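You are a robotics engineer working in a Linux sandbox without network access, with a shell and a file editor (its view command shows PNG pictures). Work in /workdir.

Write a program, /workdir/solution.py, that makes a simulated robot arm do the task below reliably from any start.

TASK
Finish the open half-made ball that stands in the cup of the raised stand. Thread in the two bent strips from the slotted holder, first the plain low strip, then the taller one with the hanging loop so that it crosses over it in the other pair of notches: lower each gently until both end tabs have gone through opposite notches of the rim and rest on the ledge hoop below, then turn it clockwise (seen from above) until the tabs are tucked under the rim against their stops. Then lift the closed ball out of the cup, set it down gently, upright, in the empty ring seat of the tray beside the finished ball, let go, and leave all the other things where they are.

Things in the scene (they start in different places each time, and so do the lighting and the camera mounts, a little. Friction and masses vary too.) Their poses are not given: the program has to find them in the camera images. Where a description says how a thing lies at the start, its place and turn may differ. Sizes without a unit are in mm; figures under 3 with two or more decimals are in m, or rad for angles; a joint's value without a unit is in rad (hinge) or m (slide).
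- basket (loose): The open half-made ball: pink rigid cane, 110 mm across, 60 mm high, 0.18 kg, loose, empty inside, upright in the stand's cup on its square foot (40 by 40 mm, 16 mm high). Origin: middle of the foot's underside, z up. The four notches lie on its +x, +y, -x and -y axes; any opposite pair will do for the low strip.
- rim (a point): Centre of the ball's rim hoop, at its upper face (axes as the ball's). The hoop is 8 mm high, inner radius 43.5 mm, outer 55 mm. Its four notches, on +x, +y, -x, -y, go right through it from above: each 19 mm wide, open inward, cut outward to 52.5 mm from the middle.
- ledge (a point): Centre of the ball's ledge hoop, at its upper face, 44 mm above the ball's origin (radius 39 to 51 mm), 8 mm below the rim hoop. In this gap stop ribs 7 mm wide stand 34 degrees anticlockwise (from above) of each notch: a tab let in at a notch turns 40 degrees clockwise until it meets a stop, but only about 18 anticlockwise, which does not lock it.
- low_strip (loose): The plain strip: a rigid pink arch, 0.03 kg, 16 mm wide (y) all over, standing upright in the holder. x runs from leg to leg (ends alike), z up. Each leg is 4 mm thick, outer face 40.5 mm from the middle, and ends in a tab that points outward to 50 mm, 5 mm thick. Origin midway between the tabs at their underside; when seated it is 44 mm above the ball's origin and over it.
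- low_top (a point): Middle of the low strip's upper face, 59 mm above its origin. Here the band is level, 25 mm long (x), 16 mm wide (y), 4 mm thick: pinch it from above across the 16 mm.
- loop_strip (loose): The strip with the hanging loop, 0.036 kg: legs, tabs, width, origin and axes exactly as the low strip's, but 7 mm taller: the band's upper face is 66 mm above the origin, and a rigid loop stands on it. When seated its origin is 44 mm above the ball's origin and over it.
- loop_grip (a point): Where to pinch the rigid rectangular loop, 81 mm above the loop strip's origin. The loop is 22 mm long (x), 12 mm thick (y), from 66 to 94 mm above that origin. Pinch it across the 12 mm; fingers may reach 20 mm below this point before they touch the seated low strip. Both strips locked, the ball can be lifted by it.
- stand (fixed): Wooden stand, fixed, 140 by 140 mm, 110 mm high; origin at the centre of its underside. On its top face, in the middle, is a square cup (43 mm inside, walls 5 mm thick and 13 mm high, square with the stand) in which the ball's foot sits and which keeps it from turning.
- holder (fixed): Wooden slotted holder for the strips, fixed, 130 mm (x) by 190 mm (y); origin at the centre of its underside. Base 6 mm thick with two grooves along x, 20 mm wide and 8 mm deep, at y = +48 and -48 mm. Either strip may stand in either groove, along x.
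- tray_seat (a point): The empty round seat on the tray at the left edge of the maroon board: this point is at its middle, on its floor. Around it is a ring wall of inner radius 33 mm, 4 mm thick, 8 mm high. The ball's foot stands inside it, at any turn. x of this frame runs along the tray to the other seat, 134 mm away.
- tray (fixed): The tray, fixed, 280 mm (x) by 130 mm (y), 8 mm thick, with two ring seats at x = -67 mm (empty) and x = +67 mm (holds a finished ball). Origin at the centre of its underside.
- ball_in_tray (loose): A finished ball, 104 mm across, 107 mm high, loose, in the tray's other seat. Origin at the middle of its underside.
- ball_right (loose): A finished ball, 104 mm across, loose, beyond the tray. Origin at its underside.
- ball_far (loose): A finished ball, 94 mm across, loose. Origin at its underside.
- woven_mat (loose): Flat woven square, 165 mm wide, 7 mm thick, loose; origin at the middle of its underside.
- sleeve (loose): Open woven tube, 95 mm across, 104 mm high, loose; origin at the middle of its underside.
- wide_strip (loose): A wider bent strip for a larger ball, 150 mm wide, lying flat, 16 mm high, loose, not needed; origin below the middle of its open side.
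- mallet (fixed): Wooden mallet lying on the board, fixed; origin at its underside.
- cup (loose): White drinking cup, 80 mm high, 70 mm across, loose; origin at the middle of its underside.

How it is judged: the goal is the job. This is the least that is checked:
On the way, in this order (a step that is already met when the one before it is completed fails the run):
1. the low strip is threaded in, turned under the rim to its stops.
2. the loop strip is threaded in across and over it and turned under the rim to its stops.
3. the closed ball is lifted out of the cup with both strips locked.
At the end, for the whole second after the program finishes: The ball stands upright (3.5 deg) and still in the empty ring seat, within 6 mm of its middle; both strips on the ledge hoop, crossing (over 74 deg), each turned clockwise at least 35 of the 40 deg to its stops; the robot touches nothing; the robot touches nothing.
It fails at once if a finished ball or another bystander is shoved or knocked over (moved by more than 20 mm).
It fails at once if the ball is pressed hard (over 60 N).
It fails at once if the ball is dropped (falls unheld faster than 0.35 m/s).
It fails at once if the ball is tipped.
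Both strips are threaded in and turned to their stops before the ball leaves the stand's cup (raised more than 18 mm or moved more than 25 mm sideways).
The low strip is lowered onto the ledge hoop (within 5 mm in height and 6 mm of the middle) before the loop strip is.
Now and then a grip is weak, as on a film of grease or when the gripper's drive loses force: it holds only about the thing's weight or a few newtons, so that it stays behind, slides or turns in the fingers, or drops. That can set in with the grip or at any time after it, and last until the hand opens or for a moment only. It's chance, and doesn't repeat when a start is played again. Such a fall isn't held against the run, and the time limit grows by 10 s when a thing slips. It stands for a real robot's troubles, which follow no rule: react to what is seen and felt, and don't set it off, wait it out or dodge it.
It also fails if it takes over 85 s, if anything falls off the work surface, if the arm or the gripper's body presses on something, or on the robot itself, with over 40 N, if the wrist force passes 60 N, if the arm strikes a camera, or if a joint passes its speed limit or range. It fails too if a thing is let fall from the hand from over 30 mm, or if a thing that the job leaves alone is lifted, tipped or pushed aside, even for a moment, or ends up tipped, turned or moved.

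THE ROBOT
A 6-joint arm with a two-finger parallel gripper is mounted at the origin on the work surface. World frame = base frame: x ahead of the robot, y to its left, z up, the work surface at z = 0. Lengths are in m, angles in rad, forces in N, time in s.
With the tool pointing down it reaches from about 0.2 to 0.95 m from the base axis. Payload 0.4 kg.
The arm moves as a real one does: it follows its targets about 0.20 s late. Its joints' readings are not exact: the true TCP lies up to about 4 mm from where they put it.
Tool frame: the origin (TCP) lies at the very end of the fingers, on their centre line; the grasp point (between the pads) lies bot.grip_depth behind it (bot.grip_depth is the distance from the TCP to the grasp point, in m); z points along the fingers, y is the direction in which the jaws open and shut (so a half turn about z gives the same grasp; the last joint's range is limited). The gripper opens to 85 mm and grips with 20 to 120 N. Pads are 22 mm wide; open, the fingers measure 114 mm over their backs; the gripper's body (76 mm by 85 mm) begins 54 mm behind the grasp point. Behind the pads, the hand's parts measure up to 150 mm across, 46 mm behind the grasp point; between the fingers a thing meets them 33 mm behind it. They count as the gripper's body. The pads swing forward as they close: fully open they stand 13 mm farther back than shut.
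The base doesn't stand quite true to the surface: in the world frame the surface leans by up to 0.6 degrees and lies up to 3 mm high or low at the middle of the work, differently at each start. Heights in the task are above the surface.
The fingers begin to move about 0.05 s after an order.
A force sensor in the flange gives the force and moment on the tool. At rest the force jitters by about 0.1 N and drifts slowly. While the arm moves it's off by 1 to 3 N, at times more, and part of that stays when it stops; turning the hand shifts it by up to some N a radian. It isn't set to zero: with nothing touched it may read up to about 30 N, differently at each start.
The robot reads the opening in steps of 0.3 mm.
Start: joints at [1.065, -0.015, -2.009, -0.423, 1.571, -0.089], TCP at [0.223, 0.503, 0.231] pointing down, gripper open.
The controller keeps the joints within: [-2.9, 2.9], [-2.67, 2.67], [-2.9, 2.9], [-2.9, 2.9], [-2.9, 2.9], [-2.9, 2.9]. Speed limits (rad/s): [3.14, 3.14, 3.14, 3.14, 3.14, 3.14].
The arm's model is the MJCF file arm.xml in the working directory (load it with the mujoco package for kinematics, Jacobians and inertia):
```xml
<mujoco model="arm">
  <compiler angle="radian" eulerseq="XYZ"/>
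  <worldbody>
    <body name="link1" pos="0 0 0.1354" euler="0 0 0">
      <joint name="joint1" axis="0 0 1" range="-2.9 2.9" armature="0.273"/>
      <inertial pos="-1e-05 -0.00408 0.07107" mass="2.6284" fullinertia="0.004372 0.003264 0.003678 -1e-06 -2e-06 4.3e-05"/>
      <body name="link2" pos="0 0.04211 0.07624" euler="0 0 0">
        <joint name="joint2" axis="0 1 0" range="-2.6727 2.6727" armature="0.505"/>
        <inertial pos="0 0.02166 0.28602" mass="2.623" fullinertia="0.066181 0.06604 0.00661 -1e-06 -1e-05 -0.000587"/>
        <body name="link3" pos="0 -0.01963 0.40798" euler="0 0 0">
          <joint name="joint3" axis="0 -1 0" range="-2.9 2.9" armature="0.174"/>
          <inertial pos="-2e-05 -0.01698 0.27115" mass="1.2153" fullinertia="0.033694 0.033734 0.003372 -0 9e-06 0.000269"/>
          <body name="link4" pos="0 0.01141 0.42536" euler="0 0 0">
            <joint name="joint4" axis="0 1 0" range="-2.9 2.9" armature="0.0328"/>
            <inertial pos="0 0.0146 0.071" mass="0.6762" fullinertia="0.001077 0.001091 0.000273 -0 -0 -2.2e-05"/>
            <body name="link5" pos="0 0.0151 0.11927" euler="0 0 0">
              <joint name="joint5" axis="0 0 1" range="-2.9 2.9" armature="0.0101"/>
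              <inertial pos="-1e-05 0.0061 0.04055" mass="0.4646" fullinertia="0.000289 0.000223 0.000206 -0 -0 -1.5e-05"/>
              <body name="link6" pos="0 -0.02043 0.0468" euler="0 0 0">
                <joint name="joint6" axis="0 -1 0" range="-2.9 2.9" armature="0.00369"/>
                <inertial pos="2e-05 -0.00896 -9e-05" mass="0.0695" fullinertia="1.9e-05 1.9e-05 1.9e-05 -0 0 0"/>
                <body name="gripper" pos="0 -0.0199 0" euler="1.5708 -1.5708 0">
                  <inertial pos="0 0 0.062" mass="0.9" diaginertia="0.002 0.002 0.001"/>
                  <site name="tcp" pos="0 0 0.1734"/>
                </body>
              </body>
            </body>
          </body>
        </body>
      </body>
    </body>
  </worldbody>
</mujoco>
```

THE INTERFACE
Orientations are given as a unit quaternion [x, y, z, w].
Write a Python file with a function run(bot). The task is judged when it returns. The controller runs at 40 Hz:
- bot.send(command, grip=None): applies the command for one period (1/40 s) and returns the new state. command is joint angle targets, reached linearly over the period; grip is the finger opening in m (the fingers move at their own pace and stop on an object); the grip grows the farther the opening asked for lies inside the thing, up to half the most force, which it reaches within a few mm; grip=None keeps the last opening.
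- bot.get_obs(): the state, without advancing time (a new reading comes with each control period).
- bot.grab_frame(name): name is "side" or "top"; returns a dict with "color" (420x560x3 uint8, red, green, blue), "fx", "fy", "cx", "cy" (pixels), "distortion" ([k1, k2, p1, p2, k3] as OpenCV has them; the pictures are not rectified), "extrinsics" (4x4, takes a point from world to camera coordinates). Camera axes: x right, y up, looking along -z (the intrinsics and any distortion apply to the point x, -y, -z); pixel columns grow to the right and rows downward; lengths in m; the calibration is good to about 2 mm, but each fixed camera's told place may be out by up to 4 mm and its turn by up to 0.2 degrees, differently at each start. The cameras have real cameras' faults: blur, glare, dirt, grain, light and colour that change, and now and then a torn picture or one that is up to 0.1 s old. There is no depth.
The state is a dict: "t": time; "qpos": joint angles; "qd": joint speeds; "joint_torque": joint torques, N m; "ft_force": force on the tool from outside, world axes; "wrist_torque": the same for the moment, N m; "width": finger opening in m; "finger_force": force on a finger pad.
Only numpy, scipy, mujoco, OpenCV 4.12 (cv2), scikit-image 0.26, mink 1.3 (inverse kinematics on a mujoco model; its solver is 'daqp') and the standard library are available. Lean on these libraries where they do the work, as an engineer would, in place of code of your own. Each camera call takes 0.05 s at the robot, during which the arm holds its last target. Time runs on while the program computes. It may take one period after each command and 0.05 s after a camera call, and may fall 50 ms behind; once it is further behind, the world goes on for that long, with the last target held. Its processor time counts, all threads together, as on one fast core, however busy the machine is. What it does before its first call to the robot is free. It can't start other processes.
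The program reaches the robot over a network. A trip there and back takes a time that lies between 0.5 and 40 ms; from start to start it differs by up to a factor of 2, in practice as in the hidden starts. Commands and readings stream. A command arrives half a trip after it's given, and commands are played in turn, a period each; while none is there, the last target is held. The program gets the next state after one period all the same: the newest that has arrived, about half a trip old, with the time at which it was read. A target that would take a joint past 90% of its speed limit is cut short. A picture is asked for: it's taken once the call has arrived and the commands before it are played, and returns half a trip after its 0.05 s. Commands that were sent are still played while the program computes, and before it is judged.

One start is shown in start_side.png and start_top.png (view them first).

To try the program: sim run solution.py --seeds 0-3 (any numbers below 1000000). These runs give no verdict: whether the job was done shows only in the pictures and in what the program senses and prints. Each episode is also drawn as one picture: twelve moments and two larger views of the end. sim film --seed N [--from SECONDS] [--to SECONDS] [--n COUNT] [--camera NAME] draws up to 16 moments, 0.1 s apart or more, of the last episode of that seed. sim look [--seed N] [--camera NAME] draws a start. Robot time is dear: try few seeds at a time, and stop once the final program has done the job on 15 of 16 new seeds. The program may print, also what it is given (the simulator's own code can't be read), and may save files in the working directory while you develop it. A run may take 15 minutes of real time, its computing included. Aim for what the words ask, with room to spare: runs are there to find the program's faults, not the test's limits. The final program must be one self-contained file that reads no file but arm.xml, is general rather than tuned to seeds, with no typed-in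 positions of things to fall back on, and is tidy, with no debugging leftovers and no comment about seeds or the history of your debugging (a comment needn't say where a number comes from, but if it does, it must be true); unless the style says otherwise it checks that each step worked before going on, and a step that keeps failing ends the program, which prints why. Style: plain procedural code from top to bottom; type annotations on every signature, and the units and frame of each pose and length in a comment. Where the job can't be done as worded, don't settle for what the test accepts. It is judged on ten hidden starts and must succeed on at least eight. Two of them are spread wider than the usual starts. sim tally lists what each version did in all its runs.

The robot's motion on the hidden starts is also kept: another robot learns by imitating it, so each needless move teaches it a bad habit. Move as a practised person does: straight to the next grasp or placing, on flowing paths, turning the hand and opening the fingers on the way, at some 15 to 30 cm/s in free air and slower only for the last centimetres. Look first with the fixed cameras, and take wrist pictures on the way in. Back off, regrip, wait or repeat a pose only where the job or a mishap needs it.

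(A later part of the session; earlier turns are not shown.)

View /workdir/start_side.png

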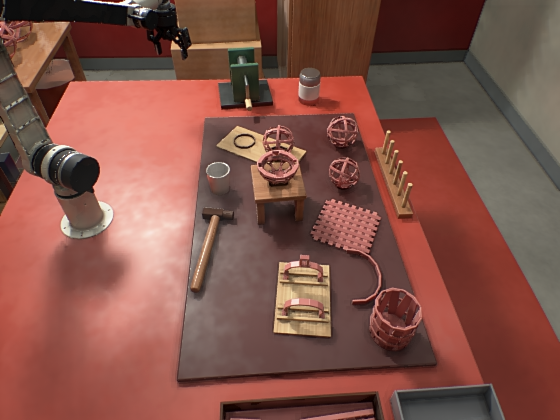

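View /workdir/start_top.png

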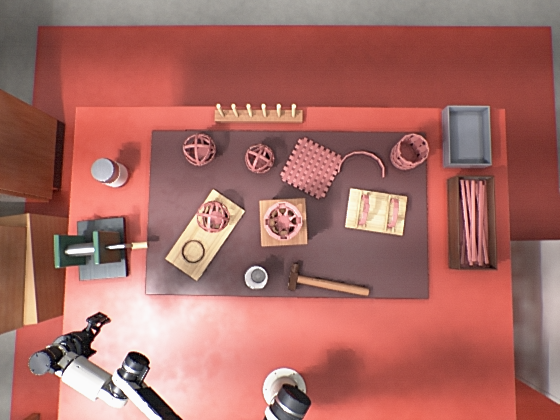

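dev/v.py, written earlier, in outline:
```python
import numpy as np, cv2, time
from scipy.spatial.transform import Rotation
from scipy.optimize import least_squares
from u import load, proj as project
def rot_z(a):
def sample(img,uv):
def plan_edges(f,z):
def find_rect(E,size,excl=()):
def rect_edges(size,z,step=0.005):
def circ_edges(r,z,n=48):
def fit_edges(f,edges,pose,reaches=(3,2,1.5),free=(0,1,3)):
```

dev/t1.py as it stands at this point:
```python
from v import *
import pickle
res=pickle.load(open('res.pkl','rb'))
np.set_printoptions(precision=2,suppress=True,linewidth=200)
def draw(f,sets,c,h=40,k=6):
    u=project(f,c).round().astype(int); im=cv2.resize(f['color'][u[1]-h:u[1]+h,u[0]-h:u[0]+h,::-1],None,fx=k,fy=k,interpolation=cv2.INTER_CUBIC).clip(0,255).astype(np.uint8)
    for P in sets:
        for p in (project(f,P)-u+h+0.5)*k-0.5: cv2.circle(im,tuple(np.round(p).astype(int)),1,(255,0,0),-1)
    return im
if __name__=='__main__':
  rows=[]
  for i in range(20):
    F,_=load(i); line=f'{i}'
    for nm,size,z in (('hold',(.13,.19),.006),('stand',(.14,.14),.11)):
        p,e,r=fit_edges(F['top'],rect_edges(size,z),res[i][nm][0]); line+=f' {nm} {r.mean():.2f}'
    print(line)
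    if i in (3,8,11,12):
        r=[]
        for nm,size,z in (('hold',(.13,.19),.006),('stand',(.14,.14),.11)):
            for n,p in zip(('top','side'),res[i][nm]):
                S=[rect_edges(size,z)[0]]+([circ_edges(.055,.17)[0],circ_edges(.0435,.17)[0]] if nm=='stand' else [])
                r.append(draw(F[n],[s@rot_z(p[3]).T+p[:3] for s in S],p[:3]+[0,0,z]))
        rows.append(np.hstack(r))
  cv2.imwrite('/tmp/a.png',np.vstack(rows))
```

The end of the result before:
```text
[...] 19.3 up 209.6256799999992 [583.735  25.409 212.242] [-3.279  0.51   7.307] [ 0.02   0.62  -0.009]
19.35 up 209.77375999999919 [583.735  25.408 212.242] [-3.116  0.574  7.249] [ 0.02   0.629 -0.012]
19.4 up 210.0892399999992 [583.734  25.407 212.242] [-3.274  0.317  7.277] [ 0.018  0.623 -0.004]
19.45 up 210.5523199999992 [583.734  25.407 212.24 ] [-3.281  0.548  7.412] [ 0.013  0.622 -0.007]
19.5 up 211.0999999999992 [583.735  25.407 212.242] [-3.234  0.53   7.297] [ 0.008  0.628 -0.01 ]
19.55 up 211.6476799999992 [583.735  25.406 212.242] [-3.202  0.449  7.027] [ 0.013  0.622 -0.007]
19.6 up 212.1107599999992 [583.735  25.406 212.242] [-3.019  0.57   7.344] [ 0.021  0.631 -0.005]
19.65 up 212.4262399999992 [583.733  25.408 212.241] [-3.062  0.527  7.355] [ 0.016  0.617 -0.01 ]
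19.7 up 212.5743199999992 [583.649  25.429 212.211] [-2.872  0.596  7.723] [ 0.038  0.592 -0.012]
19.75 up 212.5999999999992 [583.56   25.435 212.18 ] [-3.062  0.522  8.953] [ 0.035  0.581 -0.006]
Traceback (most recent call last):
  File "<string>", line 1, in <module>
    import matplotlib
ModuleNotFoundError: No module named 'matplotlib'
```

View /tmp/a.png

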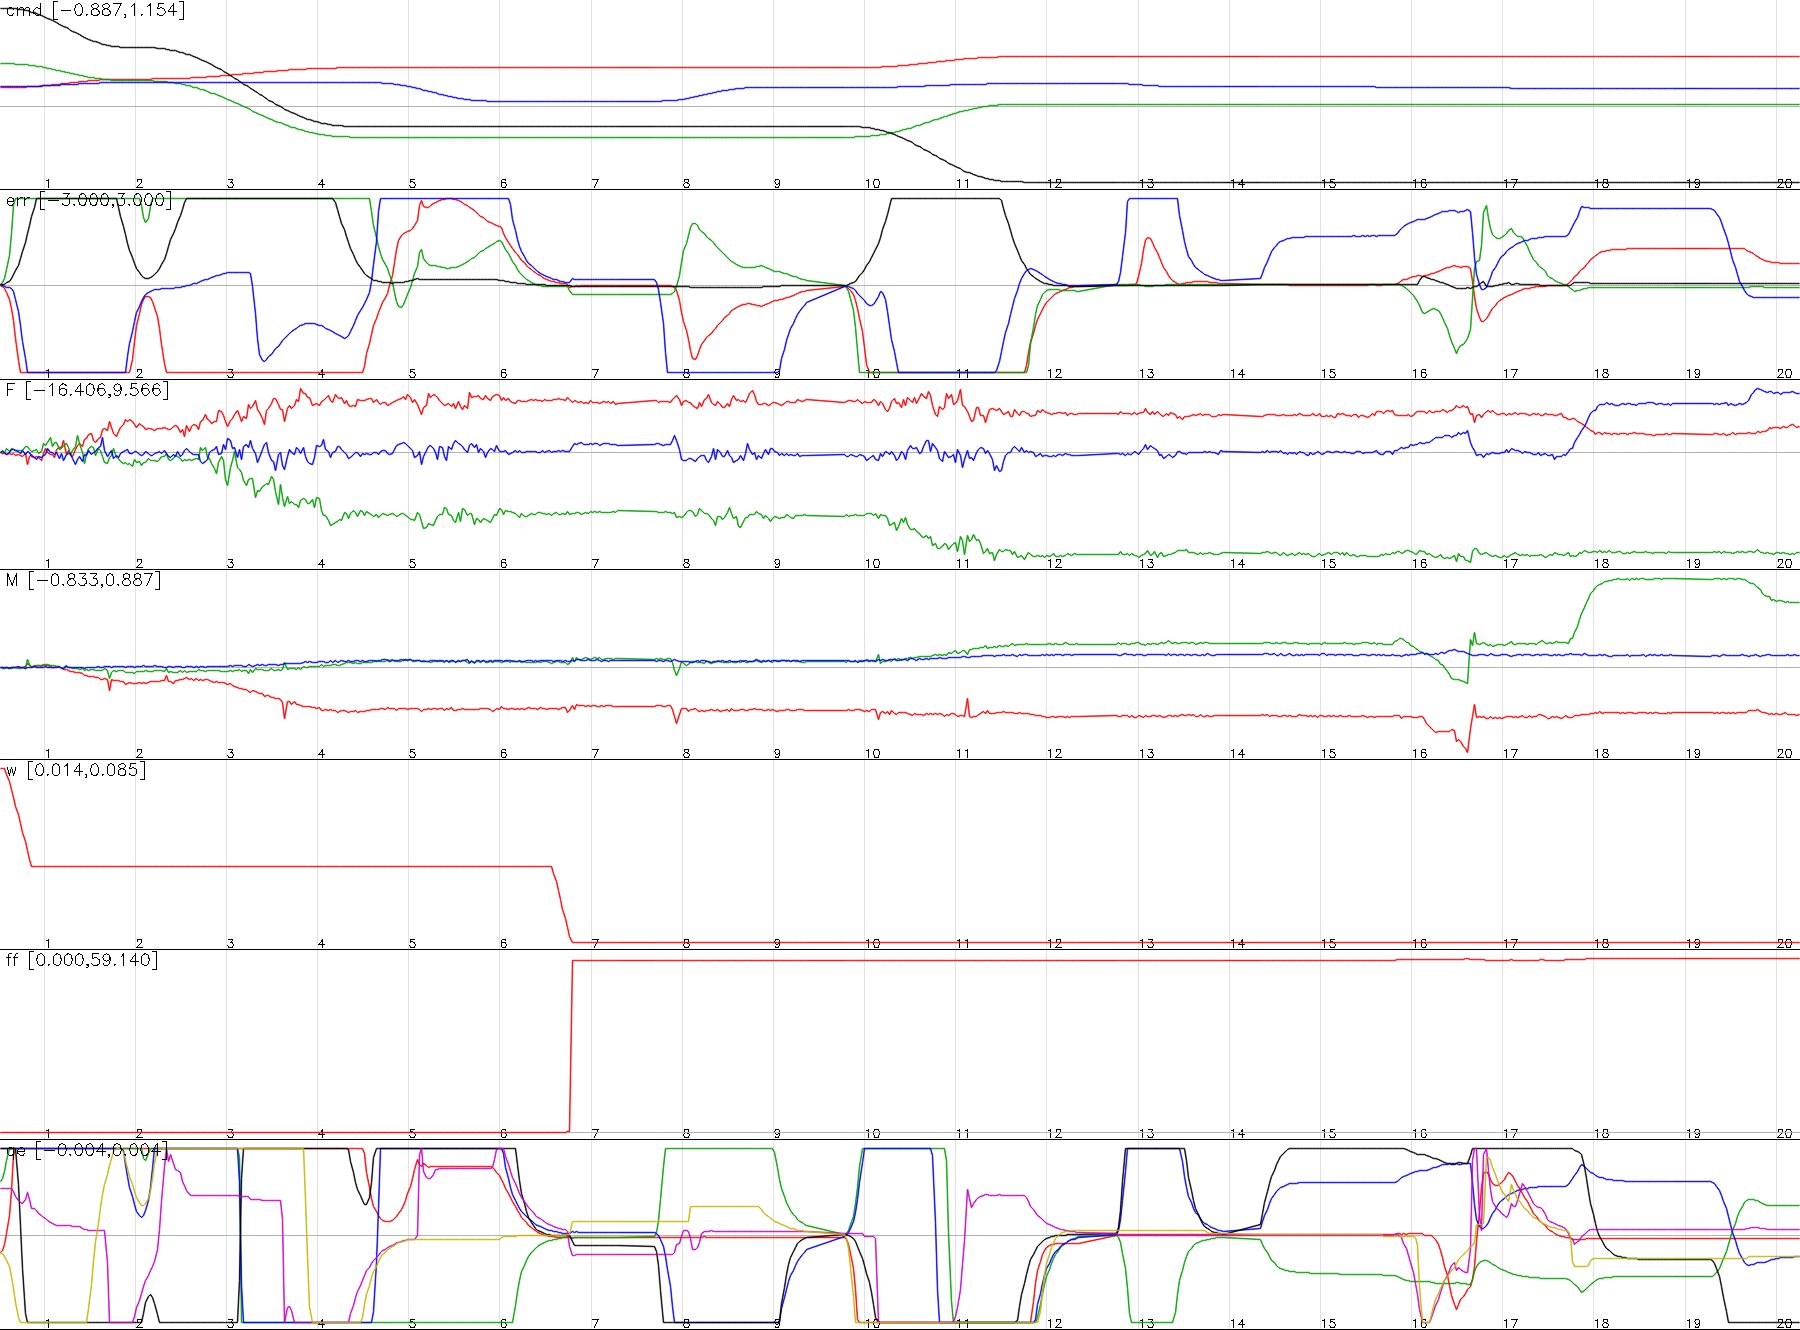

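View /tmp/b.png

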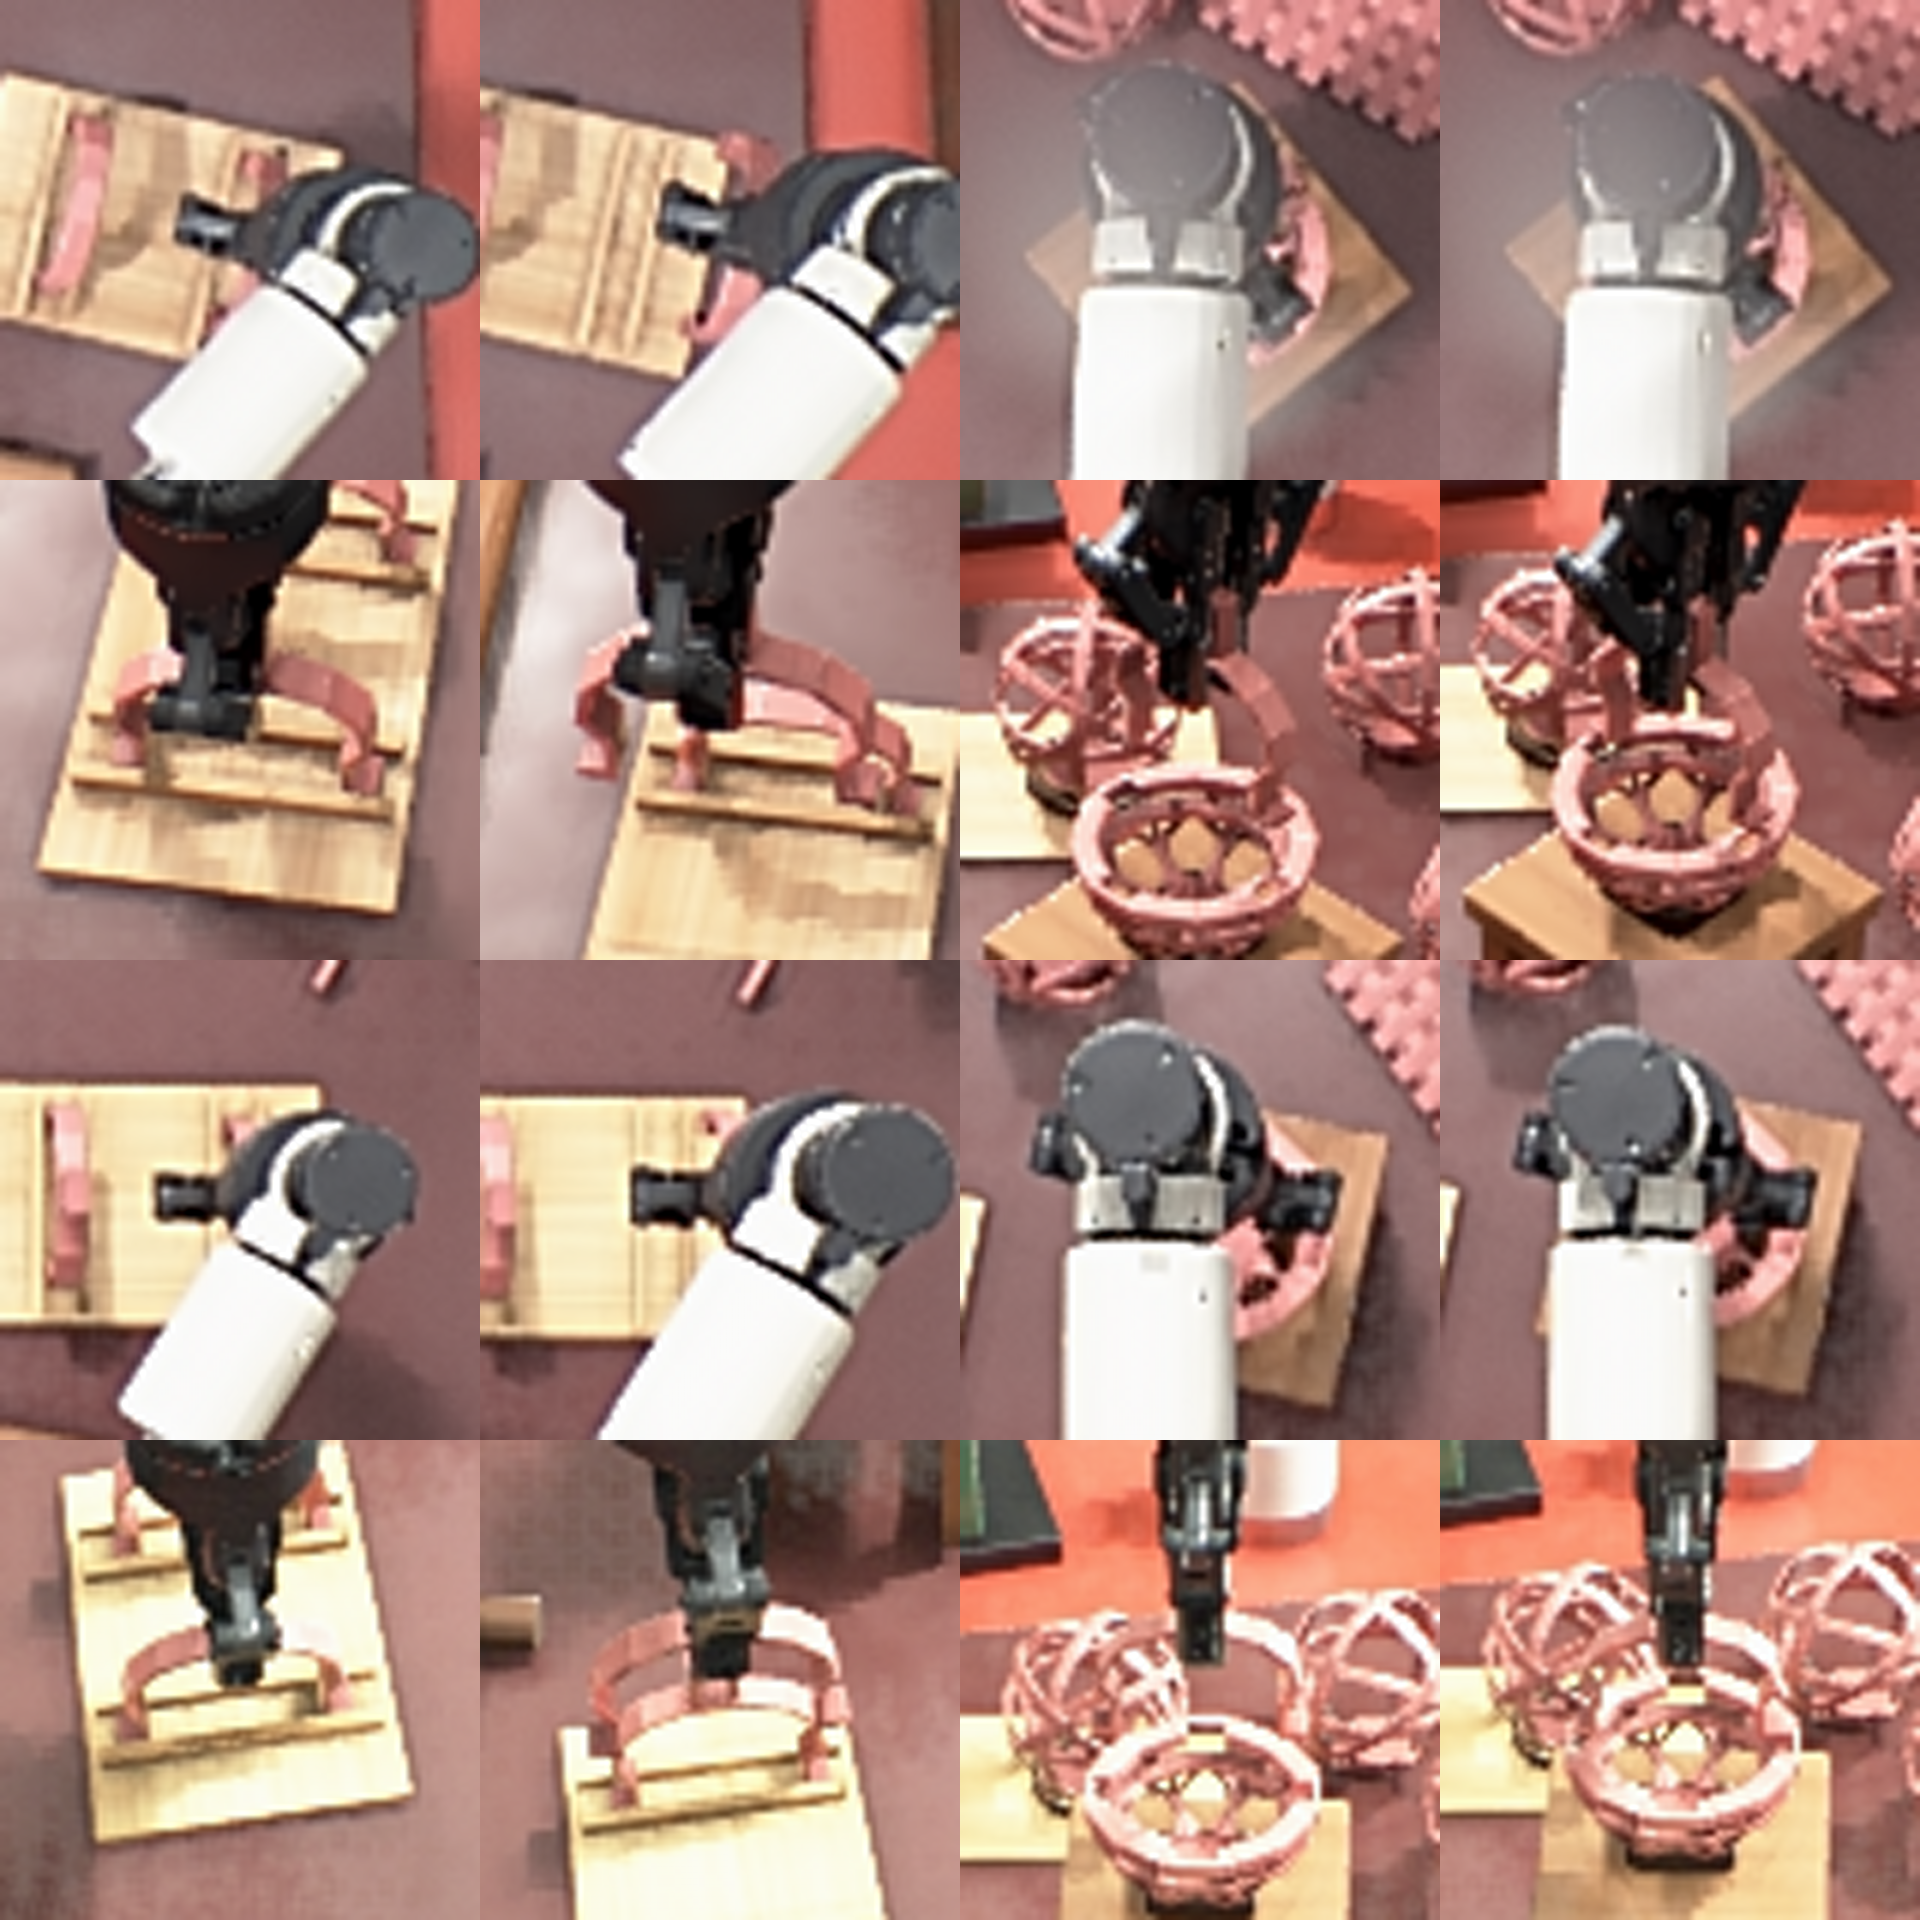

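```bash
cd /workdir/dev; cat > t2.py <<'E'
from v import *
from t1 import draw
import pickle
from scipy.optimize import minimize
np.set_printoptions(precision=2,suppress=True,linewidth=200)
B=.012
def strip_boxes(tall,par):
    z1,x2,z2=par[3*tall:3*tall+3]; top=.057+.007*tall
    bars=[]
    for s in (1,-1):
        pts=[(.0385,0),(.0385,z1),(x2,z2),(.0125,top)]
        bars+=[((s*a[0],a[1]),(s*b[0],b[1]),.004,.016) for a,b in zip(pts,pts[1:])]
        bars.append(((s*.0365,.0025),(s*.05,.0025),.005,.016))
        if tall: bars.append(((s*.0095,.066),(s*.0095,.094),.003,.012))
    bars.append(((-.0125,top),(.0125,top),.004,.016))
    if tall: bars.append(((-.011,.0925),(.011,.0925),.003,.012))
    out=[]
    for a,b,t,w in bars:
        a,b=np.array(a),np.array(b); d=(b-a)/np.linalg.norm(b-a); n=np.array([-d[1],d[0]])*t/2
        out.append([[p[0],y,p[1]] for p in (a+n,a-n,b+n,b-n) for y in (-w/2,w/2)])
    return np.array(out)
def sil(f,boxes,lo,shape,k=4):
    uv=(project(f,boxes)-lo+0.5)*k-0.5; m=np.zeros((shape[0]*k,shape[1]*k),np.uint8)
    for b in np.round(uv*16).astype(np.int32): cv2.fillConvexPoly(m,cv2.convexHull(b),255,cv2.LINE_8,4)
    return cv2.GaussianBlur(cv2.resize(m,shape[::-1],interpolation=cv2.INTER_AREA).astype(np.float32)/255,(0,0),.6)
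def place(b,p): return b@rot_z(p[3]).T+p[:3]
def scorer(f,boxes):
    uv=project(f,boxes).reshape(-1,2); lo=np.floor(uv.min(0)).astype(int)-5; hi=np.ceil(uv.max(0)).astype(int)+6
    im=f['color'][lo[1]:hi[1],lo[0]:hi[0]]; X=im.reshape(-1,3); Q=np.linalg.qr(X-X.mean(0))[0]
    def sc(b):
        m=sil(f,b,lo,im.shape[:2]).ravel(); m=m-m.mean(); return ((Q.T@m)**2).sum()/(m@m)
    return sc
if __name__=='__main__':
  par=np.array([.03,.031,.047,.035,.031,.053]); items=[]; rows=[]
  for i in range(20):
    F,_=load(i); top=F['top']
    v,xy,a=find_rect(plan_edges(top,B+.006),(.13,.19)); ed=rect_edges((.13,.19),.006)
    H={}; H['top']=fit_edges(top,ed,[*xy,B,a])[0]; H['side']=fit_edges(F['side'],ed,H['top'],(4,3,2,1.5))[0]
    line=f'{i:2d}'
    for n in H:
      line+=' || '+n
      for g in (1,-1):
        p0=H[n].copy(); p0[:3]+=rot_z(p0[3])@[0,g*.048,.006]; sc=scorer(F[n],place(strip_boxes(1,par),p0)); rs=[]
        for tall in (0,1):
            bx=strip_boxes(tall,par)
            def mk(x,p0=p0): return p0+np.r_[rot_z(p0[3])@[x[0]*1e-3,x[1]*1e-3,0],x[2]/57.3]
            r=minimize(lambda x:-sc(place(bx,mk(x))),np.zeros(3),method='Nelder-Mead',options=dict(initial_simplex=np.r_[np.zeros((1,3)),2*np.eye(3)],xatol=.1,fatol=1e-3)); rs.append(r)
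        tall=int(rs[1].fun<rs[0].fun); line+=f' | {-rs[0].fun:.2f} {-rs[1].fun:.2f} {rs[tall].x.round(1)}'
        if n=='side' and rs[tall].fun<-.6: items.append((sc,tall,mk(rs[tall].x)))
    v,xy,a=find_rect(plan_edges(top,B+.11),(.14,.14)); S=fit_edges(top,rect_edges((.14,.14),.11),[*xy,B,a])[0]
    P,T=circ_edges(.055,.17); R,e,r=fit_edges(top,(P,T),S,(1.5,1,1),(0,1))
    print(line,' rim',((R-S)*1e3)[:2].round(1),round(r.mean(),2))
  r=minimize(lambda x:-np.mean([sc(place(strip_boxes(t,x*1e-3),p)) for sc,t,p in items]),par*1e3,method='Powell',options=dict(xtol=.1,ftol=1e-3)); print(r.x,r.fun,len(items))
E
OMP_NUM_THREADS=1 python t2.py
```

```text
 0 || top | 0.80 0.77 [-1.5 -3.9  0.1] | 0.71 0.63 [ 0.1 -2.  -0.3] || side | 0.40 0.51 [-0.6  3.5 -0.8] | 0.64 0.49 [-0.6  1.8 -0.1]  rim [1.3 0.2] -0.08
 1 || top | 0.87 0.82 [ 2.2 -1.3  0.2] | 0.85 0.85 [ 3.1 -4.7  0.9] || side | 0.48 0.39 [1.4 2.3 2. ] | 0.57 0.66 [3.  1.4 2.2]  rim [ 0.8 -0.6] -0.04
 2 || top | 0.81 0.79 [ 1.9 -2.7 -1.6] | 0.74 0.67 [-2.1 -1.1 -0.8] || side | 0.44 0.57 [3.6 4.1 0.6] | 0.70 0.52 [-2.1  2.2  0.8]  rim [1.3 0.4] -0.01
 3 || top | 0.88 0.86 [ 0.3 -4.3  0.3] | 0.80 0.72 [ 1.4 -2.1  0.4] || side | 0.44 0.38 [ 3.7  9.1 -2.3] | 0.36 0.27 [ 1.5  1.6 -0.3]  rim [ 0.2 -0.7] -0.02
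 4 || top | 0.87 0.85 [ 0.2 -3.  -0.2] | 0.83 0.76 [ 0.1 -1.3 -0.1] || side | 0.54 0.64 [-2.5  2.4  0.6] | 0.80 0.60 [-0.4  1.6  0.8]  rim [-0.9  0. ] -0.03
 5 || top | 0.86 0.85 [ 6.4 -0.7  0.8] | 0.87 0.86 [ 2.9 -3.   0.5] || side | 0.54 0.44 [3.1 3.1 0. ] | 0.67 0.68 [-1.3  2.5  0.6]  rim [ 0.2 -0.6] 0.05
 6 || top | 0.79 0.79 [-3.6 -1.8  1.6] | 0.82 0.80 [-4.3 -3.   1.4] || side | 0.70 0.57 [-1.2  1.9 -0.1] | 0.61 0.71 [-0.6  0.6 -1.7]  rim [ 0.7 -0.1] 0.08
 7 || top | 0.89 0.88 [ 5.6 -1.8 -0.5] | 0.90 0.87 [-0.8 -1.1  1.4] || side | 0.30 0.32 [ 2.9  6.6 -1.3] | 0.39 0.27 [-3.2  4.6  1.1]  rim [-0.5 -0.3] 0.0
 8 || top | 0.30 0.27 [ 0.  -1.7 -1. ] | 0.38 0.36 [-1.9 -4.7 -1.3] || side | 0.53 0.44 [-3.1  1.7  3.2] | 0.60 0.70 [-4.2  2.6  1.7]  rim [ 1.4 -0.7] -0.15
 9 || top | 0.80 0.76 [-2.8 -3.4 -0. ] | 0.68 0.60 [-5.1 -0.9 -3. ] || side | 0.43 0.51 [-2.8  5.8  1.6] | 0.50 0.43 [-2.4  3.3  0.5]  rim [ 0.7 -0. ] 0.09
10 || top | 0.86 0.86 [-1.7 -2.8 -0.2] | 0.80 0.75 [-0.9 -1.7 -1.8] || side | 0.55 0.65 [-4.2  3.7  2.6] | 0.74 0.57 [-0.9  1.8  1.5]  rim [ 0.9 -0.7] 0.12
11 || top | 0.12 0.15 [  7.8 -16.  -12.9] | 0.13 0.17 [ 10.8 -16.   -5.4] || side | 0.17 0.15 [-15.8   3.   10.4] | 0.41 0.42 [-4.2  1.8  2.8]  rim [0.8 0.9] -0.11
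12 || top | 0.77 0.74 [ 0.3 -0.4  0.7] | 0.70 0.65 [-2.5 -1.9  2.8] || side | 0.50 0.38 [ 1.5  3.8 -3.4] | 0.68 0.76 [-1.7  3.8 -1.9]  rim [-0.6  0.3] -0.12
13 || top | 0.91 0.87 [-3.2 -1.4  0.8] | 0.86 0.85 [-2.1 -4.2  2.9] || side | 0.71 0.56 [-3.4  3.1  0.5] | 0.69 0.76 [-3.8  2.4  1.2]  rim [ 1.  -0.3] -0.15
14 || top | 0.75 0.75 [ 2.2 -2.   0.5] | 0.72 0.67 [ 4.2 -1.8 -1. ] || side | 0.07 0.25 [-25.6  34.   27.7] | 0.23 0.20 [-2.   3.6 -1. ]  rim [-0.5  0.5] 0.03
15 || top | 0.78 0.76 [ 2.1 -3.3  1.5] | 0.71 0.65 [ 4.2 -0.7  1.9] || side | 0.47 0.58 [-3.2  2.1  3. ] | 0.60 0.44 [1.1 1.2 1.4]  rim [ 0.2 -0.4] -0.06
16 || top | 0.75 0.69 [-0.2 -0.5 -2.3] | 0.70 0.64 [-3.9 -2.7 -3.3] || side | 0.68 0.54 [ 1.2  4.9 -0.1] | 0.69 0.74 [-2.5  3.9 -0.9]  rim [0.3 1.3] 0.15
17 || top | 0.88 0.86 [-0.  -5.1  0.5] | 0.81 0.71 [-4.7 -1.5 -0.3] || side | 0.60 0.61 [1.5 3.2 0.1] | 0.76 0.58 [-3.6  1.6 -0.1]  rim [ 0.2 -0.6] -0.04
18 || top | 0.87 0.83 [ 1.  -3.1  1.7] | 0.71 0.64 [-1.5 -0.9  0.8] || side | 0.61 0.72 [-0.2  4.4 -0.8] | 0.79 0.60 [-1.   2.7  0. ]  rim [-0.4 -0.3] 0.17
19 || top | 0.05 0.05 [ 1.  -2.6 -1.1] | 0.67 0.64 [19.8 16.2  0.9] || side | 0.18 0.22 [-1.4 14.6 -5.7] | 0.41 0.39 [ 1.8  6.6 -0.3]  rim [-0.1 -0.1] -0.15
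[44.22 32.11 45.72 51.08 33.63 51.18] -0.74727315 20
```

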